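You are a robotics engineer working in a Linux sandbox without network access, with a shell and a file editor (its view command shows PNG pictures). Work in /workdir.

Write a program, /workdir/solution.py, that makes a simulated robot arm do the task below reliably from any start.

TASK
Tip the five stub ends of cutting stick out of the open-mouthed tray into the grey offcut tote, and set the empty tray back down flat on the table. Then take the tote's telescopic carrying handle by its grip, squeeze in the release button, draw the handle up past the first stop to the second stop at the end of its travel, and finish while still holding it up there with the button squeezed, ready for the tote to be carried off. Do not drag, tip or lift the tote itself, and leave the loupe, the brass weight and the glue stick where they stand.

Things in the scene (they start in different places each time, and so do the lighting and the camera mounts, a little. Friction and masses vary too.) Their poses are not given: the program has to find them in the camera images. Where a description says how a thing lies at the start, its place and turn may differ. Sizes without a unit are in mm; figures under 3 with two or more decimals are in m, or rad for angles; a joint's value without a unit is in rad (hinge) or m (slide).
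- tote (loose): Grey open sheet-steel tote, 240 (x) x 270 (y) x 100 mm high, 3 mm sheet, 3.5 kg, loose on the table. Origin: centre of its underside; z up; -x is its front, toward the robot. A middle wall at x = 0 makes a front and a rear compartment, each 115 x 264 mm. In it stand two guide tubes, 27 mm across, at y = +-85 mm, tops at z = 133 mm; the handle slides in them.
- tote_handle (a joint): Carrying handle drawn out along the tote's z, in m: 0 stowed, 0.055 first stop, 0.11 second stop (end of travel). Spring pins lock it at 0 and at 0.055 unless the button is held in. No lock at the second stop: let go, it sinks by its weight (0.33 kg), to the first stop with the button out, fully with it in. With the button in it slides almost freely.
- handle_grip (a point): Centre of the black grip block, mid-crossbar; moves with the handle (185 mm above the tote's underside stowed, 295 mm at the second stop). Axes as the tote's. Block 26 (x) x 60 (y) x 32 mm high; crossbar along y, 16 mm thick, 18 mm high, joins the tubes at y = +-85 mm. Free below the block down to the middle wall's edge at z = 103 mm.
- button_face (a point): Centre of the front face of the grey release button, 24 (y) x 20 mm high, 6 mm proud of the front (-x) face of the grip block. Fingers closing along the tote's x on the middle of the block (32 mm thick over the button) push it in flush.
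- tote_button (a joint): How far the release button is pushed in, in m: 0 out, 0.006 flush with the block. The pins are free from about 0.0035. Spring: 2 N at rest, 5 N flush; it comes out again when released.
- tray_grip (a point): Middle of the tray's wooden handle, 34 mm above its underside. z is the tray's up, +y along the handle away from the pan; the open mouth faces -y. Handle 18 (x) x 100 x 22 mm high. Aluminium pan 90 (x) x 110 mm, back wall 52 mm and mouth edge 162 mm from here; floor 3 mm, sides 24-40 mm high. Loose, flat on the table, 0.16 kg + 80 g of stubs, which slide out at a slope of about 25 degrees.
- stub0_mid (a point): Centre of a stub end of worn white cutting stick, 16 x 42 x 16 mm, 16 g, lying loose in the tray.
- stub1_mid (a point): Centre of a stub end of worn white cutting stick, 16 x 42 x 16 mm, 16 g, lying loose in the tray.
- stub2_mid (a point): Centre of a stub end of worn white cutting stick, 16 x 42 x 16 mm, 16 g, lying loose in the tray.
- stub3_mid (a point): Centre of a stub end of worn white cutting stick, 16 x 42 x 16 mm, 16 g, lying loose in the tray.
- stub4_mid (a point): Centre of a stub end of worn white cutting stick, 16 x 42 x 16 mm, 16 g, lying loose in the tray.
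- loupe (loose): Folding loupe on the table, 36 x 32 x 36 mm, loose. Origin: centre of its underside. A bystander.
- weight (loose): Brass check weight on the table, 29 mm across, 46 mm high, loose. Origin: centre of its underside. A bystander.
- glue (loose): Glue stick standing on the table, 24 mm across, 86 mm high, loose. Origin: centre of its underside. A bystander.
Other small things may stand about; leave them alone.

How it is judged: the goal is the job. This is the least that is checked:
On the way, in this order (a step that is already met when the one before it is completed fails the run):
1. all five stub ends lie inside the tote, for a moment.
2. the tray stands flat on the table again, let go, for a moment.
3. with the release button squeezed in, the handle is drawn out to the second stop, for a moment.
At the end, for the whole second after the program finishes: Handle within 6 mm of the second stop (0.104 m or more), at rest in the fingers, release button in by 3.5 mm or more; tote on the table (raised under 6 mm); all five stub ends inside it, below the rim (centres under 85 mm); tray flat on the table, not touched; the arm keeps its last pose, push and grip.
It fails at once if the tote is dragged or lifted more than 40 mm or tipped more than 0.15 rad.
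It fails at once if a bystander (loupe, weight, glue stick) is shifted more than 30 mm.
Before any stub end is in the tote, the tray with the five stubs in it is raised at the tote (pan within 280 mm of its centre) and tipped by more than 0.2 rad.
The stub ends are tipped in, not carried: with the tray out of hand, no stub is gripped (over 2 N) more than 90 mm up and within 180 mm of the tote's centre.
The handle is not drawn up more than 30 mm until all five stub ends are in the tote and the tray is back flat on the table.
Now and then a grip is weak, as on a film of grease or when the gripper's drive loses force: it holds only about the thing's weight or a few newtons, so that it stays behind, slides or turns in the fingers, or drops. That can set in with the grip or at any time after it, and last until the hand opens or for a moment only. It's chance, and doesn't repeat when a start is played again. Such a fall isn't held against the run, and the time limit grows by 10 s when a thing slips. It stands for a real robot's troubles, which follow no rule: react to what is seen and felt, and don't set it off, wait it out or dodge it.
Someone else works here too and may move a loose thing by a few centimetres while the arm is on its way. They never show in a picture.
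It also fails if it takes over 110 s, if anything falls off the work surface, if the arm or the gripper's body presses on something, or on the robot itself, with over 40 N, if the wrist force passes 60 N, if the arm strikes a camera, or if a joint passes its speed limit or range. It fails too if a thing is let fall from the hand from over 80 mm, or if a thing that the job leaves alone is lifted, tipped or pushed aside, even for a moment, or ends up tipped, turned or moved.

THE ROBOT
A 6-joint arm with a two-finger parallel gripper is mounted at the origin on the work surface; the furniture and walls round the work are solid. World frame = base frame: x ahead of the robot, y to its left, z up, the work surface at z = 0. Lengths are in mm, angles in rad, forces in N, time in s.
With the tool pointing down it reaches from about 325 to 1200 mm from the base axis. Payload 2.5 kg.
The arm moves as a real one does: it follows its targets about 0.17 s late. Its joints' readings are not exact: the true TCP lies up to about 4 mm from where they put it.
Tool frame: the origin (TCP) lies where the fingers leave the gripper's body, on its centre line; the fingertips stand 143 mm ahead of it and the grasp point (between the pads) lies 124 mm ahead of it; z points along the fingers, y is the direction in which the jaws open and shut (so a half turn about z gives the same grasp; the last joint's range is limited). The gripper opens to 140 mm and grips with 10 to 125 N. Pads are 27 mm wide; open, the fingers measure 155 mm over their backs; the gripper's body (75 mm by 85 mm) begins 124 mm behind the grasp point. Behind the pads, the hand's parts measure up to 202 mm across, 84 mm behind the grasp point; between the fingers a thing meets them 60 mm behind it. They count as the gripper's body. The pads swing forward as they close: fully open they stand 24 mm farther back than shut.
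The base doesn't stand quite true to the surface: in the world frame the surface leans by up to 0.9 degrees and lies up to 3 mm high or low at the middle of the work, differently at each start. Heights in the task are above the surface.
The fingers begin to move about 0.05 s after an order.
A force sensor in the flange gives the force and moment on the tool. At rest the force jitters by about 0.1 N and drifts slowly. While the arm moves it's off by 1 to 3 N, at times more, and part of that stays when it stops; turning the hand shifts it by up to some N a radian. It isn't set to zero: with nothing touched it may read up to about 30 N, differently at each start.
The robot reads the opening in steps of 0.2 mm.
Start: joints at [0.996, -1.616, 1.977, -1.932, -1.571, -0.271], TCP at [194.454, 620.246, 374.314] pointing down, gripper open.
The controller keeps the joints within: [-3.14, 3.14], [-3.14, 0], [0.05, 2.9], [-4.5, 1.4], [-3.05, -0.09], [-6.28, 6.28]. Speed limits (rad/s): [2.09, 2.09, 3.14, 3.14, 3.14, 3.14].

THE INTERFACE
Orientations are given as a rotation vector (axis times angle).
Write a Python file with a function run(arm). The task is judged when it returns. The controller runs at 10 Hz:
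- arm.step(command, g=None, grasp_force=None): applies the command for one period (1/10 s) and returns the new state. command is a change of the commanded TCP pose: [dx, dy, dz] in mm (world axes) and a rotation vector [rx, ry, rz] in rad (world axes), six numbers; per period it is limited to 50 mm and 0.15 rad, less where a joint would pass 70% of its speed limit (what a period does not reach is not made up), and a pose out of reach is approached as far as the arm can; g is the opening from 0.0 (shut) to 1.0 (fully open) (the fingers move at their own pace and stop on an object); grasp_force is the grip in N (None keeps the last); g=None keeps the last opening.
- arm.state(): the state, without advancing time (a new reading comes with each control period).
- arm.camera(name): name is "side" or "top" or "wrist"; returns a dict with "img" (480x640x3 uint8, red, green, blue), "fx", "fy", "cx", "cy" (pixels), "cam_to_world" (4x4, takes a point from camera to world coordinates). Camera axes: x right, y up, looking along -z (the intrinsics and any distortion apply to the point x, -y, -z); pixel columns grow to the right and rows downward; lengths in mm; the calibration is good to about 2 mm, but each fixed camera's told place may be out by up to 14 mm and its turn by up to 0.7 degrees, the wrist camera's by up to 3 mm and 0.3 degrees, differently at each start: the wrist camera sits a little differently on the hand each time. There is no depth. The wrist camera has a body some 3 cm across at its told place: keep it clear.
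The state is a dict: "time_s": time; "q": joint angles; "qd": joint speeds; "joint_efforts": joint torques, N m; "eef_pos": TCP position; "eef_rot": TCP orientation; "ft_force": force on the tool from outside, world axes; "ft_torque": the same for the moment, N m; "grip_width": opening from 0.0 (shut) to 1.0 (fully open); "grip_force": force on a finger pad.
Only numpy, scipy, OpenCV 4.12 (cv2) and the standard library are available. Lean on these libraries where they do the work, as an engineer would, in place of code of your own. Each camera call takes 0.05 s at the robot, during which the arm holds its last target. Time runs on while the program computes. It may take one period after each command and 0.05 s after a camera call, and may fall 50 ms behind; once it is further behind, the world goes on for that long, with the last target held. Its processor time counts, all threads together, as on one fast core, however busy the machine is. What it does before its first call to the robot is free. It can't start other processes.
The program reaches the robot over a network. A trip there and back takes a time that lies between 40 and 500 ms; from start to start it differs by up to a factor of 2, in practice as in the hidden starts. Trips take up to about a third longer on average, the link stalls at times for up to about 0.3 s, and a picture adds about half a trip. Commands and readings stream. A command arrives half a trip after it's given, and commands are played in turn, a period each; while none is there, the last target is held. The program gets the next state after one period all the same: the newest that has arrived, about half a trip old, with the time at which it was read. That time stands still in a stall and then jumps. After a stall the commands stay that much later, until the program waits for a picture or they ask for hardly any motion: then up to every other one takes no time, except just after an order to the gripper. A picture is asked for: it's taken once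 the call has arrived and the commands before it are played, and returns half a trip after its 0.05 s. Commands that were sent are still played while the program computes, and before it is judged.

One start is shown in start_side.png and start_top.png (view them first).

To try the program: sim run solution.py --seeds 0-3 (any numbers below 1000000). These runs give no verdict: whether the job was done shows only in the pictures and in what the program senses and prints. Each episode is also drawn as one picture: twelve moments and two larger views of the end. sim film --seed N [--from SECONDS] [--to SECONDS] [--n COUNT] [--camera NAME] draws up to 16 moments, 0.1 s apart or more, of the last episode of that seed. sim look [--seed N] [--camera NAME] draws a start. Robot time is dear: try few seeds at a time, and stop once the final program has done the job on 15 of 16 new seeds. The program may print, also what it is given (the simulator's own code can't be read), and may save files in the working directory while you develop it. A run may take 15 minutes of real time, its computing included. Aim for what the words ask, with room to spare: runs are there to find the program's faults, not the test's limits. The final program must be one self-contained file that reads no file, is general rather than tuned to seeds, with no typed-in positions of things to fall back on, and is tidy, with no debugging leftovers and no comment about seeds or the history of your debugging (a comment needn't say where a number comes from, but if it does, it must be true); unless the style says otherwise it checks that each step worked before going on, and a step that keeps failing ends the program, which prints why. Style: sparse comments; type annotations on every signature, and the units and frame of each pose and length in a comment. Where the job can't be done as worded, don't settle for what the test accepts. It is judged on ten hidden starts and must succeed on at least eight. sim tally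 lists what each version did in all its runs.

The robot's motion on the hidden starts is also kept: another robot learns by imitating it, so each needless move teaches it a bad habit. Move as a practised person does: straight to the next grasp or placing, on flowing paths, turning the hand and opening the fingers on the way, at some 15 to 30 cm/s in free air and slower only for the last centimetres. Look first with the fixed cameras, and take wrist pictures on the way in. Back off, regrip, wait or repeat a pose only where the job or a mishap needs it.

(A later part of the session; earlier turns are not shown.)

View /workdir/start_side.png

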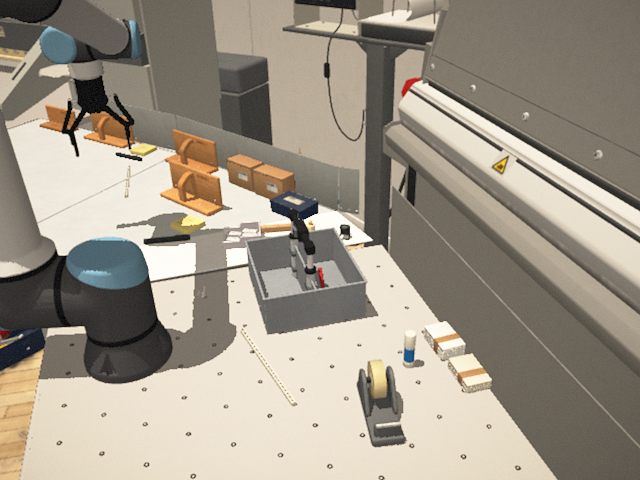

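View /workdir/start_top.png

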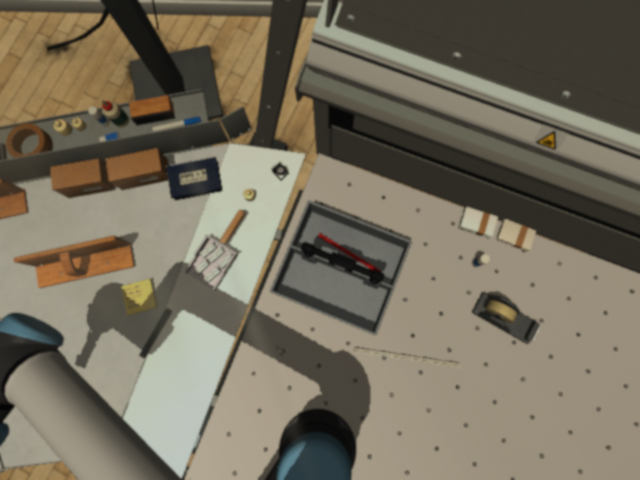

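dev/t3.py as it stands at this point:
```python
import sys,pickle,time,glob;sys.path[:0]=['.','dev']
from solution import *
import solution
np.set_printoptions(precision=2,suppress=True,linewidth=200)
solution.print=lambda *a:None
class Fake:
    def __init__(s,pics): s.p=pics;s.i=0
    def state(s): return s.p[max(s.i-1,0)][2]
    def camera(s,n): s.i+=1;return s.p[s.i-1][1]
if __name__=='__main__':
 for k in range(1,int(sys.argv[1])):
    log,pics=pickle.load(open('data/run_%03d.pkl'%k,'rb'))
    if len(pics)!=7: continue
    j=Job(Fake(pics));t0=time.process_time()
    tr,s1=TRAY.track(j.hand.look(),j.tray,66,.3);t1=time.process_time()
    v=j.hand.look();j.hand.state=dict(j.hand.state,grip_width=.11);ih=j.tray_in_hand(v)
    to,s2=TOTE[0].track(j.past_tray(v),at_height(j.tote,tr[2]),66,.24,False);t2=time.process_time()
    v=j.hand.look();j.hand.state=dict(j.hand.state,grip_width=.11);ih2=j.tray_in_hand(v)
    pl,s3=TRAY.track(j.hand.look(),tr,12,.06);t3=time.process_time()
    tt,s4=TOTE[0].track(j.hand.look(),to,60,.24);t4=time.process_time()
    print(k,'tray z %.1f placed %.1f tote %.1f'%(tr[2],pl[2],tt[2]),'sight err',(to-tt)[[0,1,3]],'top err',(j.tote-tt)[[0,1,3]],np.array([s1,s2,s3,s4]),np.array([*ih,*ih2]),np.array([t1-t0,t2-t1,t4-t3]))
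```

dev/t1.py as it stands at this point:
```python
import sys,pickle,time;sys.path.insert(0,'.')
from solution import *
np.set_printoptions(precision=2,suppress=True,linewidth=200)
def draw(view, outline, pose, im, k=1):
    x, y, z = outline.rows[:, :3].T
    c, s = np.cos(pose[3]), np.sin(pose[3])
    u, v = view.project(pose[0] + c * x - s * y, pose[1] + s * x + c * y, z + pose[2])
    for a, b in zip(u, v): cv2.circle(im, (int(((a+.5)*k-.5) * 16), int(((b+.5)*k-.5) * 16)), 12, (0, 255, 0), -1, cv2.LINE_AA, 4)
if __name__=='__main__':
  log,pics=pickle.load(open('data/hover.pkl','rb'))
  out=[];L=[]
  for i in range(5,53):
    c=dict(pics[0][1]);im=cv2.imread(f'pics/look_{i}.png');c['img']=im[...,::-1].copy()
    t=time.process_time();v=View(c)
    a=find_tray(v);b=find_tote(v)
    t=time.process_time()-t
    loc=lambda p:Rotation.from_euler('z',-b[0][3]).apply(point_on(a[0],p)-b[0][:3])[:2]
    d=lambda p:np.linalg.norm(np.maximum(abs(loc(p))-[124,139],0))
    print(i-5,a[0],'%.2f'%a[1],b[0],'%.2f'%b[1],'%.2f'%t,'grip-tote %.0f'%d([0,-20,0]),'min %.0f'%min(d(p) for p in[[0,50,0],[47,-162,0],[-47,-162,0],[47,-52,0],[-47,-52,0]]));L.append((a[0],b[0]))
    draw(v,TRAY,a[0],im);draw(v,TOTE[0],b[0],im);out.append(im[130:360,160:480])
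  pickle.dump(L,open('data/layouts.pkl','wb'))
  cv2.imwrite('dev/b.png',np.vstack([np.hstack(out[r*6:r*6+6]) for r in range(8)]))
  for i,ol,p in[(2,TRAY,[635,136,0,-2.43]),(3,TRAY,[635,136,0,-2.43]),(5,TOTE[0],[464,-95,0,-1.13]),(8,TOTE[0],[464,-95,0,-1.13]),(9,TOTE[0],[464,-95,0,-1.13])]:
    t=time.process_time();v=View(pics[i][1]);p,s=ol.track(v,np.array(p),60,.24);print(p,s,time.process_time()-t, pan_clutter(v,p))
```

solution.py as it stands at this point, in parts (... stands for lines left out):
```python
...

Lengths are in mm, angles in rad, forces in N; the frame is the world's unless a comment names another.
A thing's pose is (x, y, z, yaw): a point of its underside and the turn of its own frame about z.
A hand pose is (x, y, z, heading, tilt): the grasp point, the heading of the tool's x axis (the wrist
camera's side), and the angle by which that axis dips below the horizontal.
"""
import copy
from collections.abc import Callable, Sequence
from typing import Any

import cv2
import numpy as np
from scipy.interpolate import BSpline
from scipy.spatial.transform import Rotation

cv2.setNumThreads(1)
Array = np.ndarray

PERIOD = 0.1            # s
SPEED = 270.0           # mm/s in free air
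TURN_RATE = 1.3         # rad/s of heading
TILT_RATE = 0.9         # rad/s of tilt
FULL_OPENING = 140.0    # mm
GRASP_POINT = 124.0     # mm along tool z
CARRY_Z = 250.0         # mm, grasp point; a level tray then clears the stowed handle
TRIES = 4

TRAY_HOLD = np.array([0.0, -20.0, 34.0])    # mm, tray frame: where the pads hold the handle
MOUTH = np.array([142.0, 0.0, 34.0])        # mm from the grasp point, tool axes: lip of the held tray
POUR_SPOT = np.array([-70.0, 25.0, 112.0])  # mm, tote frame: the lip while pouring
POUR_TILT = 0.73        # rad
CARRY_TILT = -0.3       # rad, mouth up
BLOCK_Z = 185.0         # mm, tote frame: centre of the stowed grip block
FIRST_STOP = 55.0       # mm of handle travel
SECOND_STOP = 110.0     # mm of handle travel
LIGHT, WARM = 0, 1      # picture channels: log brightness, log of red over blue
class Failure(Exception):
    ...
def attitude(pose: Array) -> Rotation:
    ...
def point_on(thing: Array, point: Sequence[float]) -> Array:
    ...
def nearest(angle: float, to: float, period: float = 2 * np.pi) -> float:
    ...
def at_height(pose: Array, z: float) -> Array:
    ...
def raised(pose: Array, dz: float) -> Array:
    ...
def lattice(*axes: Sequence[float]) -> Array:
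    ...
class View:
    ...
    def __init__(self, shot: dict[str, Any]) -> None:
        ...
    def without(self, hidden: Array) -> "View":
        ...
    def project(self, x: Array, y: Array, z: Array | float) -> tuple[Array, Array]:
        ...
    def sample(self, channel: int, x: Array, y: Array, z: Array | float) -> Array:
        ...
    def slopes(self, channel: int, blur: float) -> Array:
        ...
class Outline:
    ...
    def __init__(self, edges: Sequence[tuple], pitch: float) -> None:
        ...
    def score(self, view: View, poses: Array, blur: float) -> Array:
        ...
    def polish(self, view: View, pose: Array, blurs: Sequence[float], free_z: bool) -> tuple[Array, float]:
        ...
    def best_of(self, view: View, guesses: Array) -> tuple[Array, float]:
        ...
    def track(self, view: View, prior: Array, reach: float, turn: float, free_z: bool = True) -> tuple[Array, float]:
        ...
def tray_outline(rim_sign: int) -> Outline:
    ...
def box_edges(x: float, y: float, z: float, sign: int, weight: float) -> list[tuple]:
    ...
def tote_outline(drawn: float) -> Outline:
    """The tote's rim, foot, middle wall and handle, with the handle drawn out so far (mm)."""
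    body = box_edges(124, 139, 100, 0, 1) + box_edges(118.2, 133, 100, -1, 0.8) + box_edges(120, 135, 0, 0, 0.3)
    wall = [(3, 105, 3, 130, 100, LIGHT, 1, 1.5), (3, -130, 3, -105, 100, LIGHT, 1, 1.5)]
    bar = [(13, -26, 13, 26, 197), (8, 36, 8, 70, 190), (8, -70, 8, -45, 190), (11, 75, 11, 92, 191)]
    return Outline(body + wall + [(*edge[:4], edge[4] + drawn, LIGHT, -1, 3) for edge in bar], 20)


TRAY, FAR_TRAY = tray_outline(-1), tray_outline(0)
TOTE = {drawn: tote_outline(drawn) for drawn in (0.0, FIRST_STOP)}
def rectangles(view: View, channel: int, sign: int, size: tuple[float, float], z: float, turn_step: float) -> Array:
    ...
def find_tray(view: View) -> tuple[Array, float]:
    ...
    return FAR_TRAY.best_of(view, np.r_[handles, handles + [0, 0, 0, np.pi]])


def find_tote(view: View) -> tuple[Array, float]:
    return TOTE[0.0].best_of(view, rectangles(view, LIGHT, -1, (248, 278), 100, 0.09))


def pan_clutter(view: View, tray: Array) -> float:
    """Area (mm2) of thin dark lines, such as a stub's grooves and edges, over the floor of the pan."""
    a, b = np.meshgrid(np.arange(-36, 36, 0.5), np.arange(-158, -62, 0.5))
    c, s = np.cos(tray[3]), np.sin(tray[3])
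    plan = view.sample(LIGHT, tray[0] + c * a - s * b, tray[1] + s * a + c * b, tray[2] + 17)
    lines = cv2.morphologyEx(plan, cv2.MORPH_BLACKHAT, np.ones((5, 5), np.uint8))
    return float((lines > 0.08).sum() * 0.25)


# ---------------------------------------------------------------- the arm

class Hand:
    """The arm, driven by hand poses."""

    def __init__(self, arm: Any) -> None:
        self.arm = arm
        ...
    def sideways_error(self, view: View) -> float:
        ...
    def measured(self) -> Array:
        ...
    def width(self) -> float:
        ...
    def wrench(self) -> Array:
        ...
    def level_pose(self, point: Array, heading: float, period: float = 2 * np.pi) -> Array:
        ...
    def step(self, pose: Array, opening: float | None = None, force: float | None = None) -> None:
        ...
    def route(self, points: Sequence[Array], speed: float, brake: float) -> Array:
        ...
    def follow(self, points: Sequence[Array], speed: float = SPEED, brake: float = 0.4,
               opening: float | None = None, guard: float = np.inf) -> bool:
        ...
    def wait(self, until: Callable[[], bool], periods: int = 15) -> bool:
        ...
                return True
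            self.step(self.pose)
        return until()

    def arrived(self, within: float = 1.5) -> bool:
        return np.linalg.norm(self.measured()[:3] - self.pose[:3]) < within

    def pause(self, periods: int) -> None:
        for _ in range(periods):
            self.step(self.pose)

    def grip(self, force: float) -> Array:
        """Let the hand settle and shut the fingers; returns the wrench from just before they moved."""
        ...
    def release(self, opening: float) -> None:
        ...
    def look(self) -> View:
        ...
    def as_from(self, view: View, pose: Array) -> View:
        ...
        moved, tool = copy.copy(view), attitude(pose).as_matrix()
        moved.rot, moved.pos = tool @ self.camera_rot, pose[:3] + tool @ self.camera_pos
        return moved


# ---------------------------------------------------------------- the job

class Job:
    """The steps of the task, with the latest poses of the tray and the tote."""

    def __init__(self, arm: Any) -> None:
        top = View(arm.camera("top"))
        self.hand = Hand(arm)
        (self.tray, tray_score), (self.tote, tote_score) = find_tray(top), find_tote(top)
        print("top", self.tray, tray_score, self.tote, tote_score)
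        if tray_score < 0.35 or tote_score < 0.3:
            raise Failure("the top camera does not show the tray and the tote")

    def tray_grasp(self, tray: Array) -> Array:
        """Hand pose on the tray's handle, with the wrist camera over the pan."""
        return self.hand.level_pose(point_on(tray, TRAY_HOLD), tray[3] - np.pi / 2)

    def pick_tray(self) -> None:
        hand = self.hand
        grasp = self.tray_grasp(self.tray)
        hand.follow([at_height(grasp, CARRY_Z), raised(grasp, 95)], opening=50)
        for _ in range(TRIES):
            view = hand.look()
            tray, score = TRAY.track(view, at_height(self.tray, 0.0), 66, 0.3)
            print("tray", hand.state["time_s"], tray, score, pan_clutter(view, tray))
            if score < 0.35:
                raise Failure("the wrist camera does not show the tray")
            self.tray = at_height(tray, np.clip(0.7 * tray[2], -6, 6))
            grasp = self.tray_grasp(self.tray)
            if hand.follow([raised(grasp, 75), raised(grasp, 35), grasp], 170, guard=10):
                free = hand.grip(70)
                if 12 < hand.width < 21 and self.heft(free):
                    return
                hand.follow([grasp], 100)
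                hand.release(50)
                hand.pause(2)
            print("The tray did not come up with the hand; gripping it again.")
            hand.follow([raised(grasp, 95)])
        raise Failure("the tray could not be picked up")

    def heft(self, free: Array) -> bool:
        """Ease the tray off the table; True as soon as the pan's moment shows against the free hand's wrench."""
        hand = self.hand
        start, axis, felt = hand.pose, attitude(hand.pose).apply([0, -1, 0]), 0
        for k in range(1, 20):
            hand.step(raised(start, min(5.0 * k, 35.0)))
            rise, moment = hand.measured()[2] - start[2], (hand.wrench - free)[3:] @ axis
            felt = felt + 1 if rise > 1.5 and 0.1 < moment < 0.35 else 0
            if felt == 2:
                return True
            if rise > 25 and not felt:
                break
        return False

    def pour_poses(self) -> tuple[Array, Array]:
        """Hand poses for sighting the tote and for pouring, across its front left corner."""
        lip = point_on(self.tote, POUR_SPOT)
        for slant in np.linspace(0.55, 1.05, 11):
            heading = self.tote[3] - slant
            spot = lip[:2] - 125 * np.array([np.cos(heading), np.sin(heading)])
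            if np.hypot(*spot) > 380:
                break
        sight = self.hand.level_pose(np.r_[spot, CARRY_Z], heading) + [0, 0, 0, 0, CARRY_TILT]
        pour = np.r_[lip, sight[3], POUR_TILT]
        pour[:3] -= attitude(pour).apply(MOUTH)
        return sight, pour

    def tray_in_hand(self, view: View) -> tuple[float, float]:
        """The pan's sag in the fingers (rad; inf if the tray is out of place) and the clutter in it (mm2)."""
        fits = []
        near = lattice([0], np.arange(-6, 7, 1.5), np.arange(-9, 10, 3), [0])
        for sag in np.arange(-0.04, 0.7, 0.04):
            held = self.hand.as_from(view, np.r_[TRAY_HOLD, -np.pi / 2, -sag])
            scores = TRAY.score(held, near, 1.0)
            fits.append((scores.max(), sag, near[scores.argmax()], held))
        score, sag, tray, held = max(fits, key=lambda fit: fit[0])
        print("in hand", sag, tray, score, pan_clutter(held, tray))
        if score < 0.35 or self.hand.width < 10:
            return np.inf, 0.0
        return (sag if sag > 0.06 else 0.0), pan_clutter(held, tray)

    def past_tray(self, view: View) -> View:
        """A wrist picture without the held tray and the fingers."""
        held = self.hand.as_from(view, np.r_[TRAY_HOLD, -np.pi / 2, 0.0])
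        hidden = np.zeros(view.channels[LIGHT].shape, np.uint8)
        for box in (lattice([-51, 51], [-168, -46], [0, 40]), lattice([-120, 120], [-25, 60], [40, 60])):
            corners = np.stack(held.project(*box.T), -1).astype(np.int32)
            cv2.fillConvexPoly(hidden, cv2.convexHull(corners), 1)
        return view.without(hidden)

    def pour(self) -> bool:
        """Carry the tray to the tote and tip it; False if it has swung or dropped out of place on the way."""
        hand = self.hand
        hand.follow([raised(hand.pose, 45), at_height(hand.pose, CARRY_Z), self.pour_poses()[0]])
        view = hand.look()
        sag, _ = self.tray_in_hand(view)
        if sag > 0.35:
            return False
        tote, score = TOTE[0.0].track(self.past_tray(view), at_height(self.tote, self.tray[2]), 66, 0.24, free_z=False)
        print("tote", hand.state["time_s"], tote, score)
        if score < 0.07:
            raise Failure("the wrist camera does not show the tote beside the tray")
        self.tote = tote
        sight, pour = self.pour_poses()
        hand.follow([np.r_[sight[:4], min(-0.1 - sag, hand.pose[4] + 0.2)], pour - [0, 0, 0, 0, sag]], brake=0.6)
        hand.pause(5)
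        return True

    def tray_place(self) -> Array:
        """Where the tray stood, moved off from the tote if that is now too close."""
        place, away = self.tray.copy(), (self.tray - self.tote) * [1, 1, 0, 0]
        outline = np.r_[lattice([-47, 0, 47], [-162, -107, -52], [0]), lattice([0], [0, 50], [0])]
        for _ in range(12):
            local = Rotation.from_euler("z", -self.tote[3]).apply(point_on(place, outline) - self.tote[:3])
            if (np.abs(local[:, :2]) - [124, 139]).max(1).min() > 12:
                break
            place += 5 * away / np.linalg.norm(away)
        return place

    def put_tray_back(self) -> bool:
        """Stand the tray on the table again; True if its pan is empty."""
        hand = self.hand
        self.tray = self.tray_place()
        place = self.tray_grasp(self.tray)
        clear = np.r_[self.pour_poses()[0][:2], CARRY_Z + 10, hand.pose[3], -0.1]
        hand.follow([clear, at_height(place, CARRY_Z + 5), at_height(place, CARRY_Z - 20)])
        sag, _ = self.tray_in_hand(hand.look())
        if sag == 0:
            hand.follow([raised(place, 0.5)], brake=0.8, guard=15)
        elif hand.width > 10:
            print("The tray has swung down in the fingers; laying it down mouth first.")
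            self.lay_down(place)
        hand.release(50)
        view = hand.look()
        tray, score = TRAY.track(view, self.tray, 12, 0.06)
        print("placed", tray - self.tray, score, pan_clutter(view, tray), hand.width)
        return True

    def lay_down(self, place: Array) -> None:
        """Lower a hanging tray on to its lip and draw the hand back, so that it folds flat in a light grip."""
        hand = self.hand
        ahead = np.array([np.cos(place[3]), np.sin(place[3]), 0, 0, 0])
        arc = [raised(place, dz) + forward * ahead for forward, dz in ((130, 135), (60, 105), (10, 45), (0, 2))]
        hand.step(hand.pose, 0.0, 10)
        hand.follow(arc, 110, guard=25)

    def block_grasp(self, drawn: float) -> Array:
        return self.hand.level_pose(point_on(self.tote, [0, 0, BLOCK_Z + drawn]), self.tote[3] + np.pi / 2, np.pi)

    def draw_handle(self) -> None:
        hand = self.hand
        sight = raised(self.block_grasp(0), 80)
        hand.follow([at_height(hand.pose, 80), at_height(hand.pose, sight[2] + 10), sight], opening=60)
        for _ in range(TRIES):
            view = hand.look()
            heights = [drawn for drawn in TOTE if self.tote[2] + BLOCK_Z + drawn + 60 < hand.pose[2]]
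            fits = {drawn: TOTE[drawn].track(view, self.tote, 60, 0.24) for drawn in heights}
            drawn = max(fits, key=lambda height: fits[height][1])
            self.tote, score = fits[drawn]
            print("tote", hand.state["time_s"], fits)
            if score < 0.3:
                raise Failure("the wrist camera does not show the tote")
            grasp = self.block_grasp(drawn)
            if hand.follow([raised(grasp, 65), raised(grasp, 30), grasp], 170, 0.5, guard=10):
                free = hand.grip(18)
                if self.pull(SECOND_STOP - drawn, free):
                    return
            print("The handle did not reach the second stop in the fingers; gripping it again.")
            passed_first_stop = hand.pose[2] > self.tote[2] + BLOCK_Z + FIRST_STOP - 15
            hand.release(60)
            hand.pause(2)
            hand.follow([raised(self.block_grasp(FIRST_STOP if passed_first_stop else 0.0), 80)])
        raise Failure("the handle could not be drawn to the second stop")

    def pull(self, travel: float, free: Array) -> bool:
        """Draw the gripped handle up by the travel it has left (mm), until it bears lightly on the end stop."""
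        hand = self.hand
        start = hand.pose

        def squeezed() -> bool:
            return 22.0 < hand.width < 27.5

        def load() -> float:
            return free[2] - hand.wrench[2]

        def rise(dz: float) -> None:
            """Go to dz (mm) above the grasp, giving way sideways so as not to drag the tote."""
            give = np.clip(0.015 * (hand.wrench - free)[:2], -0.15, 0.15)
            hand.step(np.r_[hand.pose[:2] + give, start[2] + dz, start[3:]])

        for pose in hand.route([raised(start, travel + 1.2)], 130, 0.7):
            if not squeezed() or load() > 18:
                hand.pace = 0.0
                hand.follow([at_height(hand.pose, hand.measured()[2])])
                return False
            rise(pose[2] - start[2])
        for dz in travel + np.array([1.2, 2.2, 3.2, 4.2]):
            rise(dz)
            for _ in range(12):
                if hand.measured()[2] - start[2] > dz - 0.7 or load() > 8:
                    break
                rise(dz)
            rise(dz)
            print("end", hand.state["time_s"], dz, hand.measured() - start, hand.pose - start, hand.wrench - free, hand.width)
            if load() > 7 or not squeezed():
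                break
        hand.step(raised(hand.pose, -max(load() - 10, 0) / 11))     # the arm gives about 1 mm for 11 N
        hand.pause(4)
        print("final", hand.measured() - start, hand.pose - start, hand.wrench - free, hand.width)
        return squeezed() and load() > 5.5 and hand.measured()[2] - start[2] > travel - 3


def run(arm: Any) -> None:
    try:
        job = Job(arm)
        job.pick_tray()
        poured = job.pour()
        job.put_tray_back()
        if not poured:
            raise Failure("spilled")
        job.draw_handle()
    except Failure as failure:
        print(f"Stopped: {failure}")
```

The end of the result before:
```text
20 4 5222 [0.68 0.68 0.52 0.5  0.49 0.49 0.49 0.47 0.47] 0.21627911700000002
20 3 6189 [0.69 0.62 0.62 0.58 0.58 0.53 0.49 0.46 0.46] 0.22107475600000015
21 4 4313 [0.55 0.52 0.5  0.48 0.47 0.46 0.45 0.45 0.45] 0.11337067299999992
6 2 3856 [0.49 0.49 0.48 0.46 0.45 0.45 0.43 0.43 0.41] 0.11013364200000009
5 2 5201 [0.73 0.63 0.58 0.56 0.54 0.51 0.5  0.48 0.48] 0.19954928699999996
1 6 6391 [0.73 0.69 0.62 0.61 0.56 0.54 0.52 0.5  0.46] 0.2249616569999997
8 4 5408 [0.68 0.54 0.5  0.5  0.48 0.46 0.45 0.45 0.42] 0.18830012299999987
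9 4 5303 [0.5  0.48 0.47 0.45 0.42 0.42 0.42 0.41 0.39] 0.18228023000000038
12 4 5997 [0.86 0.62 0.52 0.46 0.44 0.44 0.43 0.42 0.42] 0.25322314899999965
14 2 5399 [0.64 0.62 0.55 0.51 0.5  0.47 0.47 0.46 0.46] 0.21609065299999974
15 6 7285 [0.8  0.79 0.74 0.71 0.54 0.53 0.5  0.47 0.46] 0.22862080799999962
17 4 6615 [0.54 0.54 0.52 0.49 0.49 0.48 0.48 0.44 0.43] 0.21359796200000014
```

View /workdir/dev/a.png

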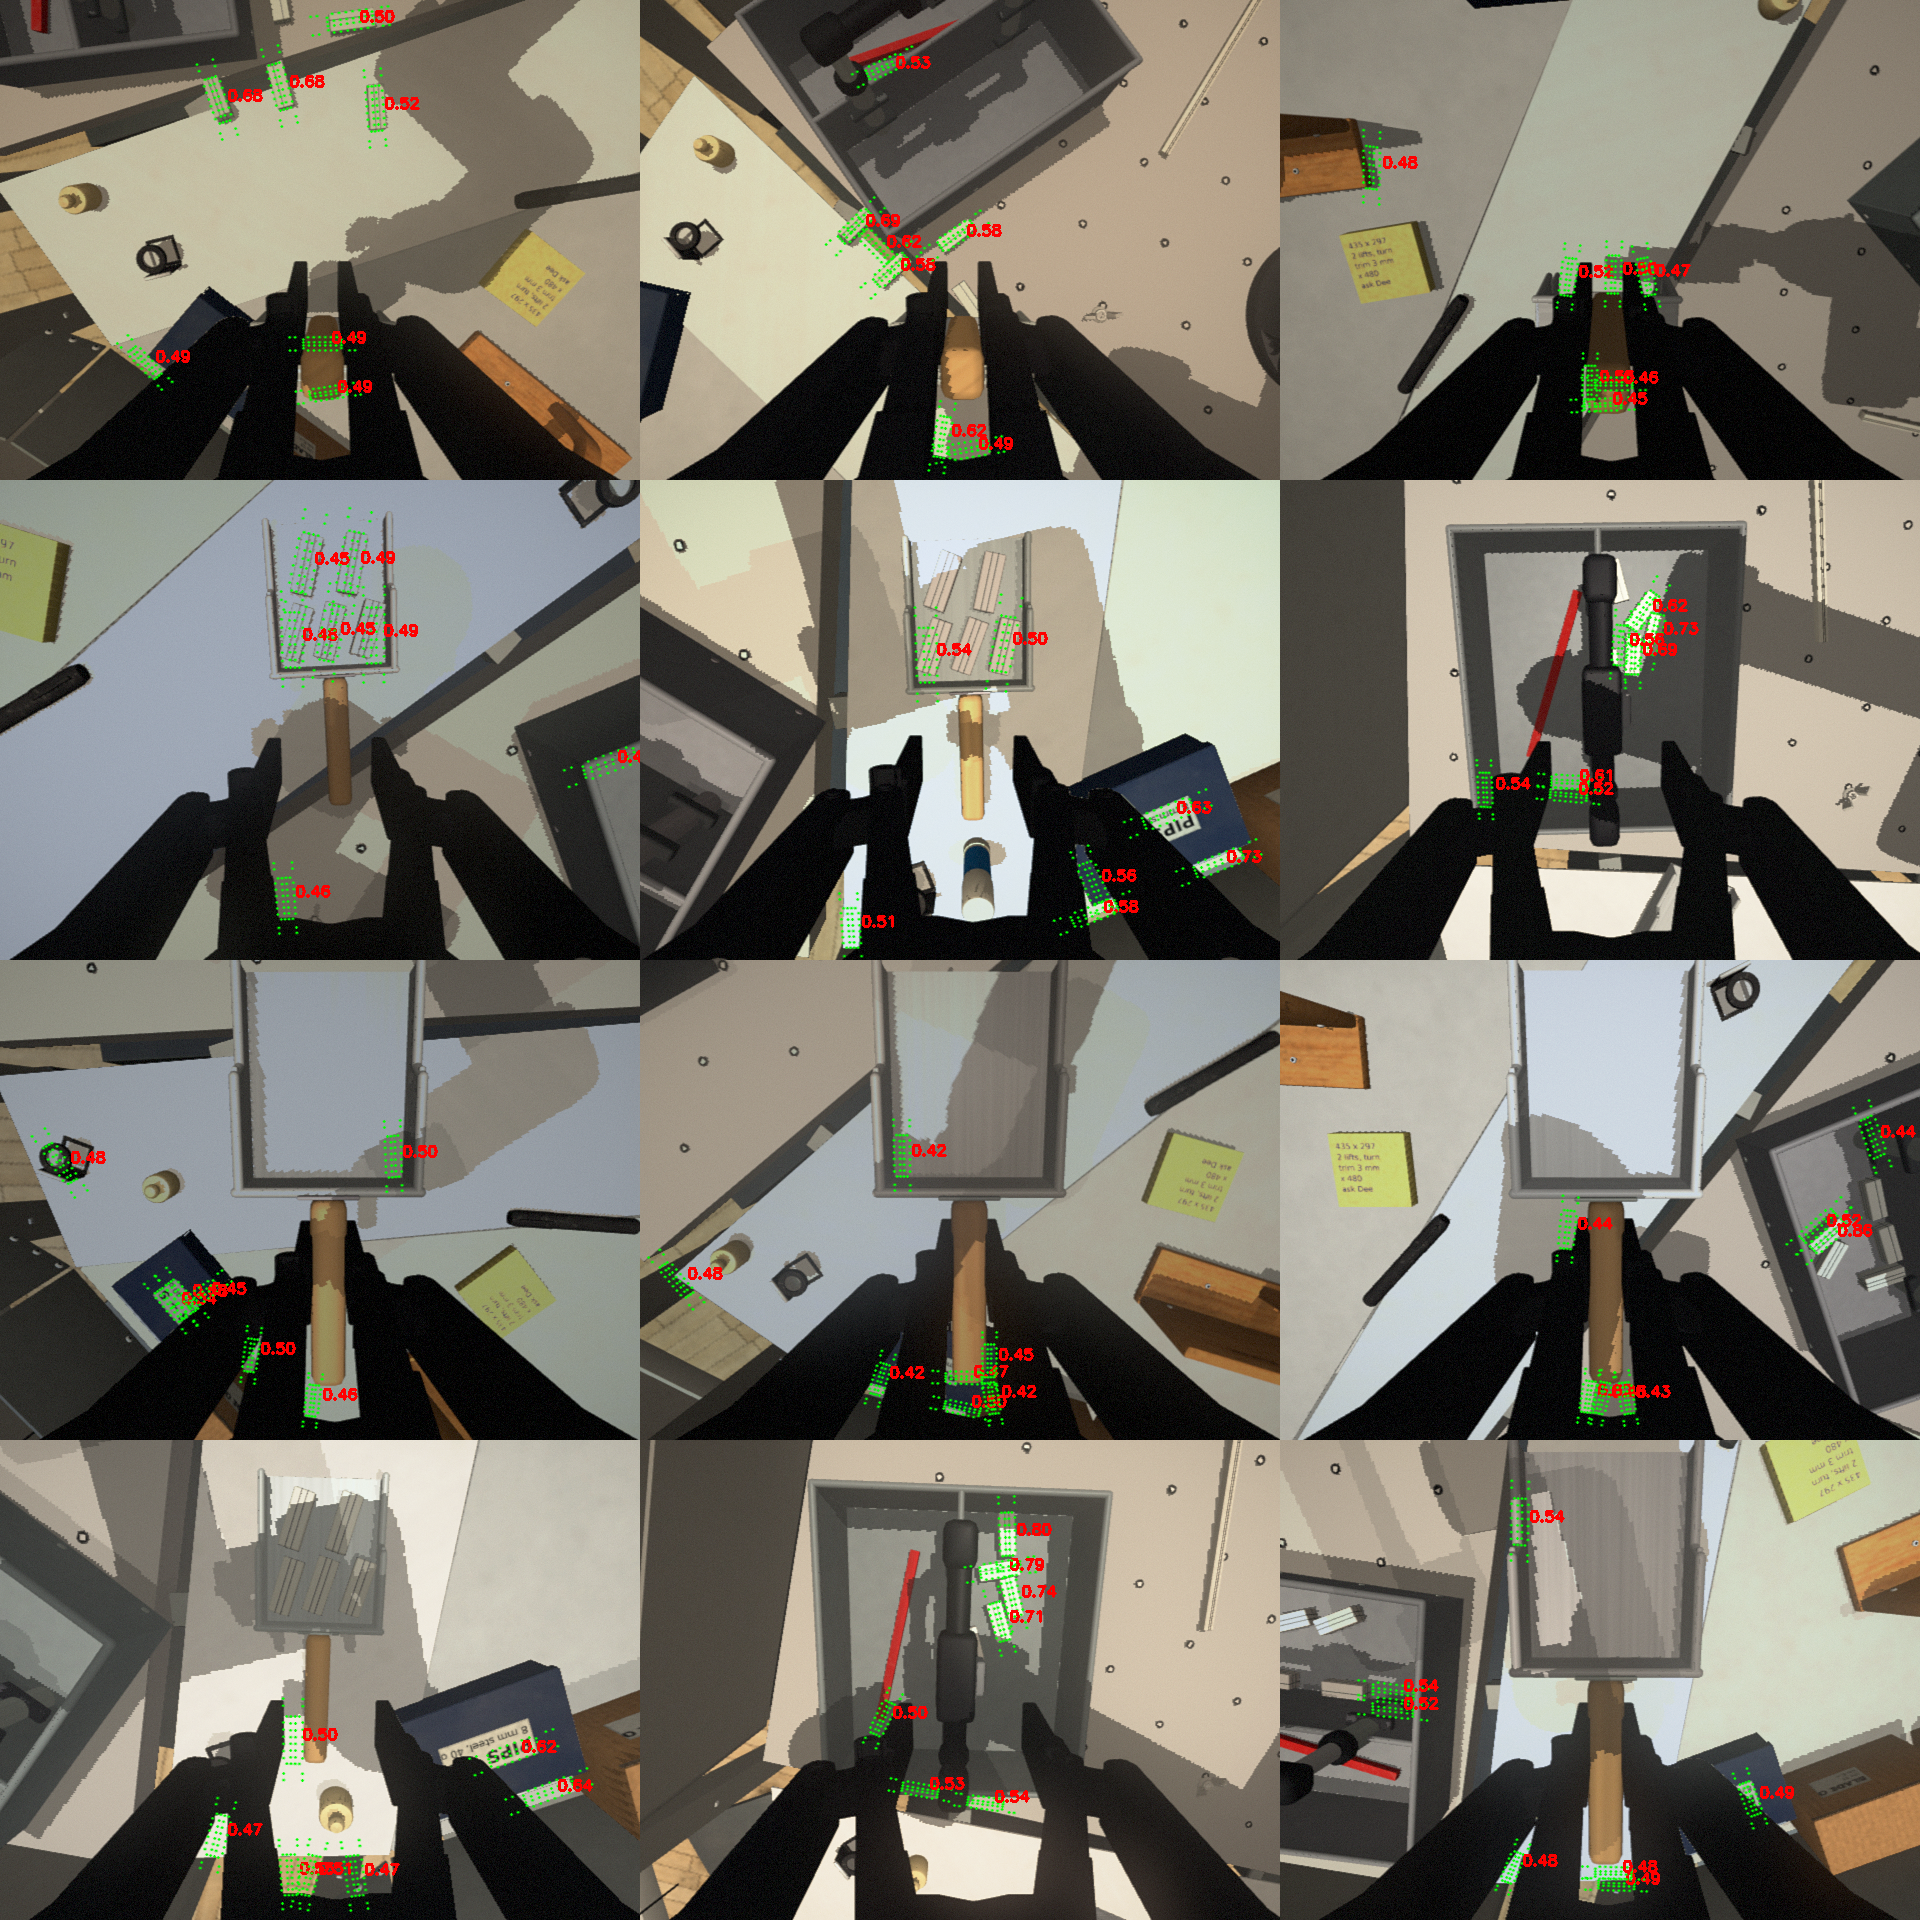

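```bash
cd /workdir; cat > dev/t6.py <<'E'
import sys;sys.path[:0]=['.','dev']
from t3 import *
def plan(view,tray):
    a, b = np.meshgrid(np.arange(-33, 33, 0.5), np.arange(-158, -64, 0.5))
    c, s = np.cos(tray[3]), np.sin(tray[3])
    return view.sample(LIGHT, tray[0] + c * a - s * b, tray[1] + s * a + c * b, tray[2] + 17)
def m(p):
    l=cv2.morphologyEx(p, cv2.MORPH_BLACKHAT, np.ones((5, 5), np.uint8))>.08
    n,lab,st,_=cv2.connectedComponentsWithStats(l.astype(np.uint8))
    big=np.hypot(st[1:,2],st[1:,3])>40
    return l.sum()*.25, st[1:,4][big].sum()*.25, l
o=[];E=[];F=[]
for k in range(1,20):
    log,pics=pickle.load(open('data/run_%03d.pkl'%k,'rb'));j=Job(Fake(pics))
    for i in ((3,4) if k<19 else (4,5)):
        p=plan(j.hand.as_from(View(pics[i][1]),np.r_[TRAY_HOLD,-np.pi/2,0]),np.zeros(4));a,b,l=m(p)
        (F if i==3+(k==19) else E).append((a,b))
        if i!=3+(k==19) or k<6:o.append(np.vstack([np.exp(p).clip(0,255),l*255.]))
print(np.array(E).T,np.array(F).T/5,sep='\n')
cv2.imwrite('dev/a.png',np.vstack([np.hstack(o[:12]),np.hstack(o[12:24])]).astype(np.uint8))
E
python3 dev/t6.py
```

View /workdir/dev/a.png

```text
[[114.    40.5  100.75  43.75   5.25 112.75  43.25  13.75  37.5    4.25   5.     0.5   11.5    1.5   31.75   8.5   41.5    0.     1.75]
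 [ 66.    27.75  57.5   33.     0.    30.25  31.25   0.     0.     0.     0.     0.     0.     0.     0.     0.     0.     0.     0.  ]]
[[220.15 265.55 198.5  260.1  206.6  207.   222.3  191.25 185.45 200.75 244.1  238.45 197.2  219.9  223.75 200.05 204.4  240.95 265.15]
 [214.05 257.95 177.3  247.65 198.6  202.7  212.55 181.5  168.5  194.35 238.3  235.2  190.   209.75 179.35 192.4  197.75 231.55 258.15]]
```

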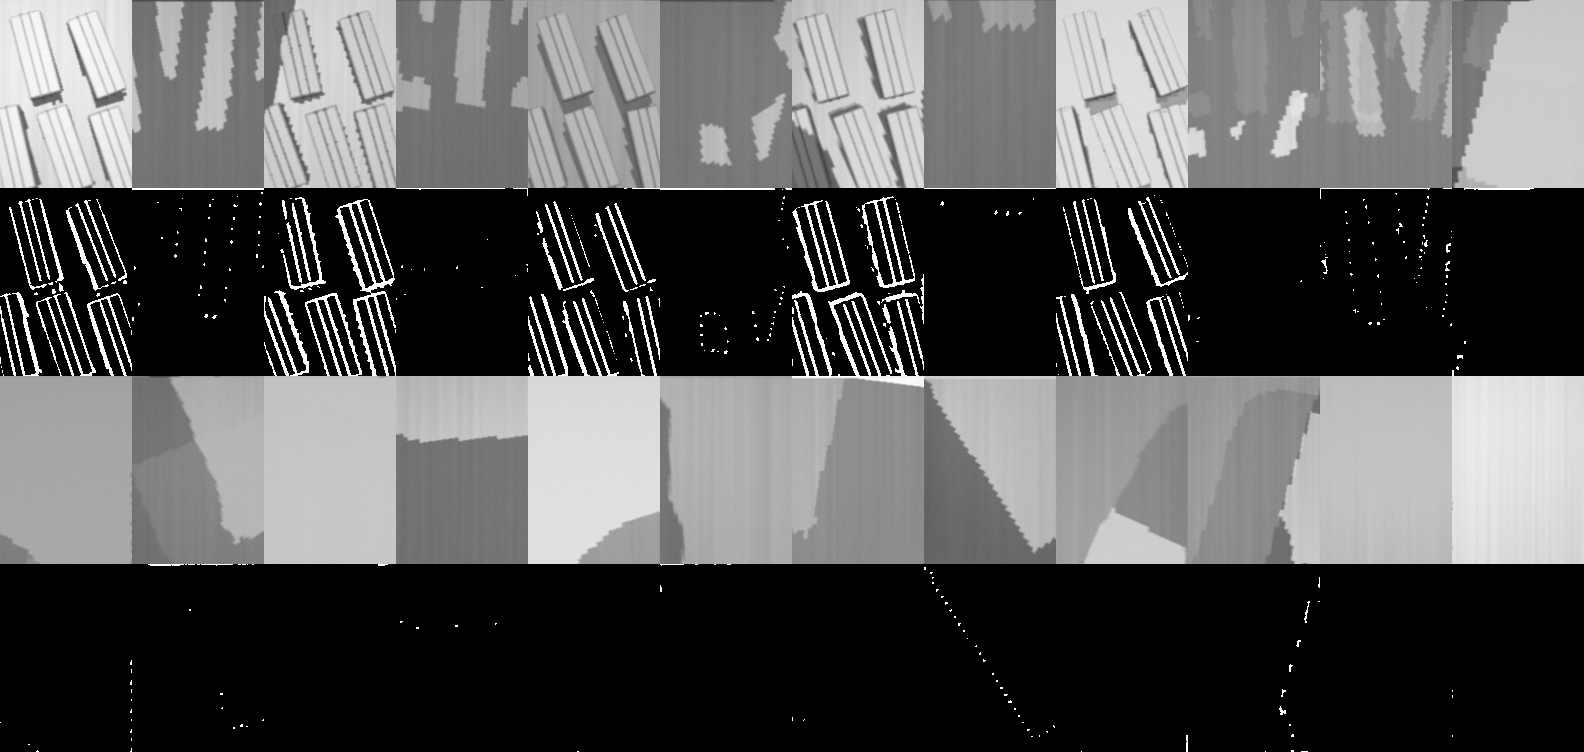

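```bash
cd /workdir; python3 - <<'E'
s=open('solution.py').read()
def rep(a,b):
    global s
    assert s.count(a)==1,a
    s=s.replace(a,b)
def between(a,b,new):
    global s
    i=s.index(a);j=s.index(b,i) if b else len(s);s=s[:i]+new+s[j:]
rep("from collections.abc import Callable, Sequence","from collections.abc import Sequence")
rep("TURN_RATE = 1.3 ","TURN_RATE = 1.4 ")
between("def pan_clutter","# ---------------------------------------------------------------- the arm",'''def stub_lines(view: View, tray: Array) -> float:
    """Area (mm2) of long, thin dark lines over the pan: the stubs' grooves and edges, 100 to 270 each."""
    a, b = np.meshgrid(np.arange(-33, 33, 0.5), np.arange(-152, -66, 0.5))     # mm, tray frame
    c, s = np.cos(tray[3]), np.sin(tray[3])
    plan = view.sample(LIGHT, tray[0] + c * a - s * b, tray[1] + s * a + c * b, tray[2] + 17)
    lines = cv2.morphologyEx(plan, cv2.MORPH_BLACKHAT, np.ones((5, 5), np.uint8))[3:-3, 3:-3] > 0.08
    _, _, width, height, area = cv2.connectedComponentsWithStats(lines.astype(np.uint8))[2][1:].T
    return float(area[np.hypot(width, height) > 40].sum() * 0.25)


''')
between("    def wait(","    def pause(","")
between("class Job:",None,'''class Job:
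    """The steps of the task, with the latest poses of the tray and the tote."""

    def __init__(self, arm: Any) -> None:
        self.arm = arm
        top = View(arm.camera("top"))
        self.hand = Hand(arm)
        (self.tray, tray_score), (self.tote, tote_score) = find_tray(top), find_tote(top)
        if tray_score < 0.35 or tote_score < 0.3:
            raise Failure("the top camera does not show the tray and the tote")

    def empty_tray(self) -> None:
        """Tip the stubs into the tote and stand the tray on the table again."""
        full = 0.0
        for _ in range(TRIES):
            lines = self.approach_tray()
            full = max(full, lines)
            if lines < 0.6 * full:
                raise Failure("stub ends were spilled on the table when the tray slipped")
            if self.lift_tray():
                poured = self.pour()
                self.put_tray_back()
                if poured:
                    return
            print("The tray is not emptied yet; taking it again.")
        raise Failure("the tray could not be emptied into the tote")

    def tray_grasp(self) -> Array:
        """Hand pose on the tray's handle, with the wrist camera over the pan."""
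        return self.hand.level_pose(point_on(self.tray, TRAY_HOLD), self.tray[3] - np.pi / 2)

    def block_grasp(self, drawn: float) -> Array:
        """Hand pose on the grip block, jaws along the tote's x, with the handle drawn out so far (mm)."""
        return self.hand.level_pose(point_on(self.tote, [0, 0, BLOCK_Z + drawn]), self.tote[3] + np.pi / 2, np.pi)

    def go_over_tote(self) -> None:
        """Rise from wherever the hand is and stop above the grip block, fingers open."""
        hand, sight = self.hand, raised(self.block_grasp(0.0), 80)
        hand.follow([at_height(hand.pose, max(hand.pose[2], z)) for z in (80, sight[2] + 10)] + [sight], opening=60)

    def find_lost_tray(self) -> None:
        """Move the arm out of the top camera's way and find the tray anew."""
        self.go_over_tote()
        self.tray, score = find_tray(View(self.arm.camera("top")))
        if score < 0.42:
            raise Failure("the tray is not to be seen lying flat on the table")

    def approach_tray(self) -> float:
        """Come in above the tray's handle and fix the tray's pose; returns the stub lines in its pan (mm2)."""
        hand = self.hand
        for _ in range(2):
            sight = raised(self.tray_grasp(), 95)
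            far = np.linalg.norm(sight[:2] - hand.pose[:2]) > 80
            hand.follow([at_height(sight, CARRY_Z), sight] if far else [at_height(hand.pose, sight[2]), sight], opening=50)
            view = hand.look()
            tray, score = TRAY.track(view, at_height(self.tray, 0.0), 78, 0.3)
            if score > 0.42:
                self.tray = at_height(tray, np.clip(tray[2], -7, 7))
                return stub_lines(view, tray)
            self.find_lost_tray()
        raise Failure("the wrist camera does not show the tray")

    def lift_tray(self) -> bool:
        """Grip the tray and start it upward; if it does not come along, set it down and let go."""
        hand, grasp = self.hand, self.tray_grasp()
        if not hand.follow([raised(grasp, 75), raised(grasp, 35), grasp], 170, guard=10):
            return False
        free = hand.grip(70)
        if 12 < hand.width < 21 and self.heft(free):
            return True
        hand.follow([grasp], 100)
        hand.release(50)
        hand.pause(2)
        return False

    def heft(self, free: Array) -> bool:
        """Ease the tray off the table; True as soon as the pan's moment shows against the free hand's wrench."""
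        hand = self.hand
        start, axis, felt = hand.pose, attitude(hand.pose).apply([0, -1, 0]), 0
        for k in range(1, 20):
            hand.step(raised(start, min(5.0 * k, 35.0)))    # too low for a trailing pan to shed its stubs
            rise, moment = hand.measured()[2] - start[2], (hand.wrench - free)[3:] @ axis     # mm, N m
            felt = felt + 1 if rise > 1.5 and 0.1 < moment < 0.35 else 0
            if felt == 2:
                return True
            if rise > 25 and not felt:
                break
        return False

    def tray_in_hand(self, view: View) -> tuple[float, float]:
        """The pan's sag in the fingers (rad; inf if the tray is out of place) and its stub lines (mm2)."""
        fits = []
        shifts = lattice([0], np.arange(-9, 10, 1.5), np.arange(-9, 10, 3), [0])    # mm, tray frame
        for sag in np.arange(-0.04, 0.5, 0.04):
            held = self.hand.as_from(view, np.r_[TRAY_HOLD, -np.pi / 2, -sag])
            scores = TRAY.score(held, shifts, 1.0)
            fits.append((scores.max(), sag, shifts[scores.argmax()], held))
        score, sag, tray, held = max(fits, key=lambda fit: fit[0])
        if score < 0.3:
            return np.inf, 0.0
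        return (sag if sag > 0.1 else 0.0), stub_lines(held, tray)

    def past_tray(self, view: View) -> View:
        """A wrist picture without the held tray and the fingers."""
        held = self.hand.as_from(view, np.r_[TRAY_HOLD, -np.pi / 2, 0.0])
        hidden = np.zeros(view.channels[LIGHT].shape, np.uint8)
        pan = lattice([-51, 51], [-168, -46], [0, 40])      # mm, tray frame
        fingers = lattice([-120, 120], [-25, 60], [40, 60])
        for box in (pan, fingers):
            corners = np.stack(held.project(*box.T), -1).astype(np.int32)
            cv2.fillConvexPoly(hidden, cv2.convexHull(corners), 1)
        return view.without(hidden)

    def pour_pose(self, tilt: float) -> Array:
        """Hand pose with the tray's lip over the front compartment, as square to the front as reach allows."""
        lip = point_on(self.tote, POUR_SPOT)
        for slant in np.linspace(0.55, 1.05, 11):
            heading = self.tote[3] - slant
            if np.hypot(*(lip[:2] - SIGHT_SETBACK * np.array([np.cos(heading), np.sin(heading)]))) > 380:
                break
        pose = self.hand.level_pose(lip, heading) + tilt * TILT
        pose[:3] -= attitude(pose).apply(MOUTH)
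        return pose

    def sight_pose(self, tilt: float) -> Array:
        """Hand pose at carrying height, short of the pour, from which the tote shows beside the pan."""
        heading, lip = self.pour_pose(0.0)[3], point_on(self.tote, POUR_SPOT)
        return np.r_[lip[:2] - SIGHT_SETBACK * np.array([np.cos(heading), np.sin(heading)]), CARRY_Z, heading, tilt]

    def pour(self) -> bool:
        """Carry the lifted tray to the tote and tip it; False if it slipped before, or kept a stub."""
        hand = self.hand
        path = [raised(hand.pose, 45), at_height(hand.pose, CARRY_Z)]
        for _ in range(TRIES):
            hand.follow([*path, self.sight_pose(CARRY_TILT)])
            view = hand.look()
            sag, _ = self.tray_in_hand(view)
            if sag > 0.35:
                return False
            prior = at_height(self.tote, self.tray[2])
            tote, score = TOTE[0.0].track(self.past_tray(view), prior, 78, 0.3, free_z=False)
            self.tote, path = tote, []
            if score > 0.08 and np.linalg.norm(tote[:2] - prior[:2]) < 35:
                break
        else:
            raise Failure("the wrist camera does not show the tote beside the tray")
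        path = [self.sight_pose(max(-0.1 - sag, CARRY_TILT))]
        for tilt in (POUR_TILT, POUR_TILT + 0.2):
            hand.follow([*path, self.pour_pose(tilt) - sag * TILT], brake=0.6)
            hand.pause(3)
            new_sag, lines = self.tray_in_hand(hand.look())
            if np.isinf(new_sag):
                print("The tray slipped while tipping; stub ends may have missed the tote.")
            if lines < 70:
                return True
            path = []
        return False

    def clear_of_tote(self, tray: Array) -> Array:
        """A tray pose, moved away from the tote as far as is needed to leave a gap."""
        away = (tray - self.tote) * [1, 1, 0, 0]
        outline = np.r_[lattice([-47, 0, 47], [-162, -107, -52], [0]), lattice([0], [0, 50], [0])]  # mm, tray frame
        for _ in range(15):
            in_tote_frame = Rotation.from_euler("z", -self.tote[3]).apply(point_on(tray, outline) - self.tote[:3])
            if (np.abs(in_tote_frame[:, :2]) - RIM).max(1).min() > 15:
                break
            tray = tray + 5 * away / np.linalg.norm(away)
        return tray

    def put_tray_back(self) -> None:
        """Stand the tray where it came from, let go and see that it lies flat."""
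        hand = self.hand
        if hand.width > 10:
            self.tray = self.clear_of_tote(self.tray)
            place = self.tray_grasp()
            hand.follow([raised(self.sight_pose(-0.1), 10), at_height(place, CARRY_Z + 5), at_height(place, CARRY_Z - 20)])
            sag, _ = self.tray_in_hand(hand.look())
            if sag == 0:
                hand.follow([raised(place, 1)], brake=0.8, guard=15)
            elif hand.width > 10:
                print("The tray has swung down in the fingers; laying it down lip first.")
                self.lay_down(place, sag)
        if hand.width > 10:
            hand.release(50)
            tray, score = TRAY.track(hand.look(), self.tray, 30, 0.12)
            if score > 0.4 and abs(tray[2] - self.tray[2]) < 10:
                self.tray = at_height(tray, self.tray[2])
                return
        print("The tray is not where it was to be set down; looking for it.")
        self.find_lost_tray()

    def lay_down(self, place: Array, sag: float) -> None:
        """Lower a sagging tray on to its lip and draw the hand back, so that it folds flat in a light grip."""
        hand = self.hand
        ahead = np.array([np.cos(place[3]), np.sin(place[3]), 0, 0, 0])
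        if sag < 1:
            arc = [raised(place, 90), raised(place, 1)]
        else:
            arc = [raised(place, dz) + forward * ahead + tilt * TILT for forward, dz, tilt in   # mm, mm, rad
                   ((80, 135, -0.45), (55, 108, -0.45), (0, 84, -0.4), (-25, 45, -0.15), (0, 1, 0.0))]
        hand.follow(arc[:1])
        hand.step(hand.pose, LIGHT_HOLD, 10)
        hand.follow(arc[1:], 90, guard=30)

    def draw_handle(self) -> None:
        """Squeeze the grip block and draw it up to the second stop."""
        hand = self.hand
        self.go_over_tote()
        heights = [0.0]
        for _ in range(TRIES):
            view = hand.look()
            fits = {drawn: TOTE[drawn].track(view, self.tote, 66, 0.3) for drawn in heights}
            drawn = max(fits, key=lambda height: fits[height][1])
            self.tote, score = fits[drawn]
            if score < 0.28:
                raise Failure("the wrist camera does not show the tote")
            grasp = self.block_grasp(drawn)
            if hand.follow([raised(grasp, 65), raised(grasp, 30), grasp], 170, 0.5, guard=10):
                if self.pull(SECOND_STOP - drawn, hand.grip(18)):
                    return
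            print("The handle is not held at the second stop; gripping it again.")
            if hand.pose[2] > self.tote[2] + BLOCK_Z + FIRST_STOP - 15:
                heights = [0.0, FIRST_STOP]
            hand.step(hand.pose, 60)
            hand.pause(2)
            hand.follow([raised(self.block_grasp(max(heights)), 80)])
        raise Failure("the handle could not be drawn to the second stop")

    def pull(self, travel: float, free: Array) -> bool:
        """Draw the gripped handle up by the travel it has left (mm), until it bears lightly on the end stop.

        free is the wrench on the empty hand.
        """
        hand = self.hand
        start = hand.pose

        def squeezed() -> bool:
            return 22.0 < hand.width < 27.5     # mm; the block is 26 thick with the button flush

        def load() -> float:
            return free[2] - hand.wrench[2]

        def risen() -> float:
            return hand.measured()[2] - start[2]

        def rise(dz: float) -> None:
            """Go to dz (mm) above the grasp, giving way sideways so as not to drag the tote."""
            give = np.clip(0.015 * (hand.wrench - free)[:2], -0.15, 0.15)
            hand.step(np.r_[hand.pose[:2] + give, start[2] + dz, start[3:]])

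        for pose in hand.route([raised(start, travel + 1.2)], 150, 0.7):
            if not squeezed() or load() > 18:
                return False
            rise(pose[2] - start[2])
        for dz in travel + np.array([1.2, 2.2, 3.2, 4.2]):
            for _ in range(12):
                rise(dz)
                if risen() > dz - 0.7 or load() > 8:
                    break
            rise(dz)
            if load() > 7 or not squeezed():
                break
        hand.step(raised(hand.pose, -max(load() - 10, 0) / ARM_STIFFNESS))
        hand.pause(4)
        return squeezed() and load() > 5.5 and risen() > travel - 3


def run(arm: Any) -> None:
    try:
        job = Job(arm)
        job.empty_tray()
        job.draw_handle()
        print("Done: tray emptied and set down, handle held at the second stop.")
    except Failure as failure:
        print(f"Stopped: {failure}.")
''')
rep("TRIES = 4\n","""ARM_STIFFNESS = 11.0    # N/mm, vertical
TILT = np.array([0.0, 0.0, 0.0, 0.0, 1.0])  # change of hand pose for 1 rad of tilt
TRIES = 4
""")
rep("BLOCK_Z = ","""SIGHT_SETBACK = 125.0   # mm from the pour spot back to the grasp point, when sighting the tote
LIGHT_HOLD = 17.6       # mm of opening at which the tray's handle can pivot between the pads
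RIM = (124.0, 139.0)    # mm, tote frame: half sizes over the rolled rim
BLOCK_Z = """)
rep("box_edges(124, 139, 100, 0, 1)","box_edges(*RIM, 100, 0, 1)")
rep("(248, 278)","(2 * RIM[0], 2 * RIM[1])")
open('solution.py','w').write(s)
E
cat > dev/clear.py <<'E'
import sys,pickle;sys.path.insert(0,'.')
from solution import *
np.set_printoptions(precision=0,suppress=True,linewidth=200)
L=pickle.load(open('data/layouts.pkl','rb'))
class H(Hand):
    def __init__(s):
        s.pose=np.array([194.45,620.25,250.3,1.267,0]);s.pace=0;s.state={'q':[0]*6,'ft_force':np.zeros(3),'ft_torque':np.zeros(3)};s.tr=[]
    def measured(s):return s.pose
    def level_pose(s,p,h,period=2*np.pi): return np.r_[p,nearest(h,s.pose[3],period),0]
    def step(s,p,*a): s.pace=np.linalg.norm(p[:3]-s.pose[:3])*10;s.pose=p;s.tr.append(p)
trayp=np.r_[lattice(np.linspace(-47,47,7),np.linspace(-162,-50,8),[0,24]),lattice([-47,47],[-107,-50],[42]),lattice([0],np.linspace(-50,50,5),[23,45])]-TRAY_HOLD
trayp=np.c_[-trayp[:,1],-trayp[:,0],-trayp[:,2]]
handp=np.r_[lattice([-14,14],[-38,38],[19,-20]),lattice([-20,20],[-65,65],[-50]),lattice([-20,20],[-85,85],[-84]),lattice([-43,43],[-43,43],[-124]),lattice([60,95],[-15,15],[-190])]
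def box(P,c,h):return np.linalg.norm(np.maximum(abs(P-c)-h,0),axis=1).min()
def clr(tr,pts,tote):
    d=[]
    for p in tr:
        P=Rotation.from_euler('z',-tote[3]).apply(p[:3]+attitude(p).apply(pts)-tote[:3])
        d.append((box(P,[0,0,50],[124,139,53]),min(box(P,[0,0,148],[14,98,46]),box(P,[0,0,185],[13,30,16]),box(P,[-16,0,185],[3,12,10]))))
    return np.min(d,0)
R=[]
for tray,tote in L:
    j=Job.__new__(Job);j.tray,j.tote,j.hand=tray,tote,H();h=j.hand;r=[]
    def seg(*pts):
        global r
        for p in pts:r+=list(clr(h.tr,p,tote))
        t=np.array(h.tr);h.tr=[];return t
    s=raised(j.tray_grasp(),95);h.follow([at_height(s,CARRY_Z),s]);g=j.tray_grasp();h.follow([raised(g,75),raised(g,35),g]);seg(handp)
    h.pose=raised(g,30);h.follow([raised(h.pose,45),at_height(h.pose,CARRY_Z),j.sight_pose(CARRY_TILT)]);t=seg(trayp);q6=-.271+np.arctan2(t[-1,1],t[-1,0])-1.267-(t[-1,3]-1.267)
    h.follow([j.sight_pose(-.1),j.pour_pose(POUR_TILT)],brake=.6);seg(trayp,handp)
    j.tray=j.clear_of_tote(j.tray);pl=j.tray_grasp();h.follow([raised(j.sight_pose(-0.1), 10), at_height(pl, CARRY_Z + 5), at_height(pl, CARRY_Z - 20)]);h.follow([pl]);seg(trayp)
    j.go_over_tote();seg(handp);R.append(r+[q6*100,np.hypot(*t[:,:2].T).min()])
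R=np.array(R);print('approach(hand) carry(tray) pour(tray,hand) back(tray) over(hand): box,handle; q6, rmin');print(np.sort(R,0)[[0,1,2,5,-1]])
E
python3 dev/clear.py
```

```text
approach(hand) carry(tray) pour(tray,hand) back(tray) over(hand): box,handle; q6, rmin
[[  32.  107.    6.   46.    9.    1.  106.   64.   11.    0.   34.   46. -554.  371.]
 [  34.  112.   30.   49.    9.    1.  106.   64.   11.    3.   36.   46. -548.  380.]
 [  39.  113.   39.   53.    9.    1.  106.   64.   11.    3.   39.   46. -546.  381.]
 [  56.  130.   67.   55.    9.    2.  106.   69.   11.    4.   57.   46. -536.  382.]
 [ 253.  320.  123.   64.    9.    7.  106.   81.   11.   13.  143.   51.  162.  558.]]
```

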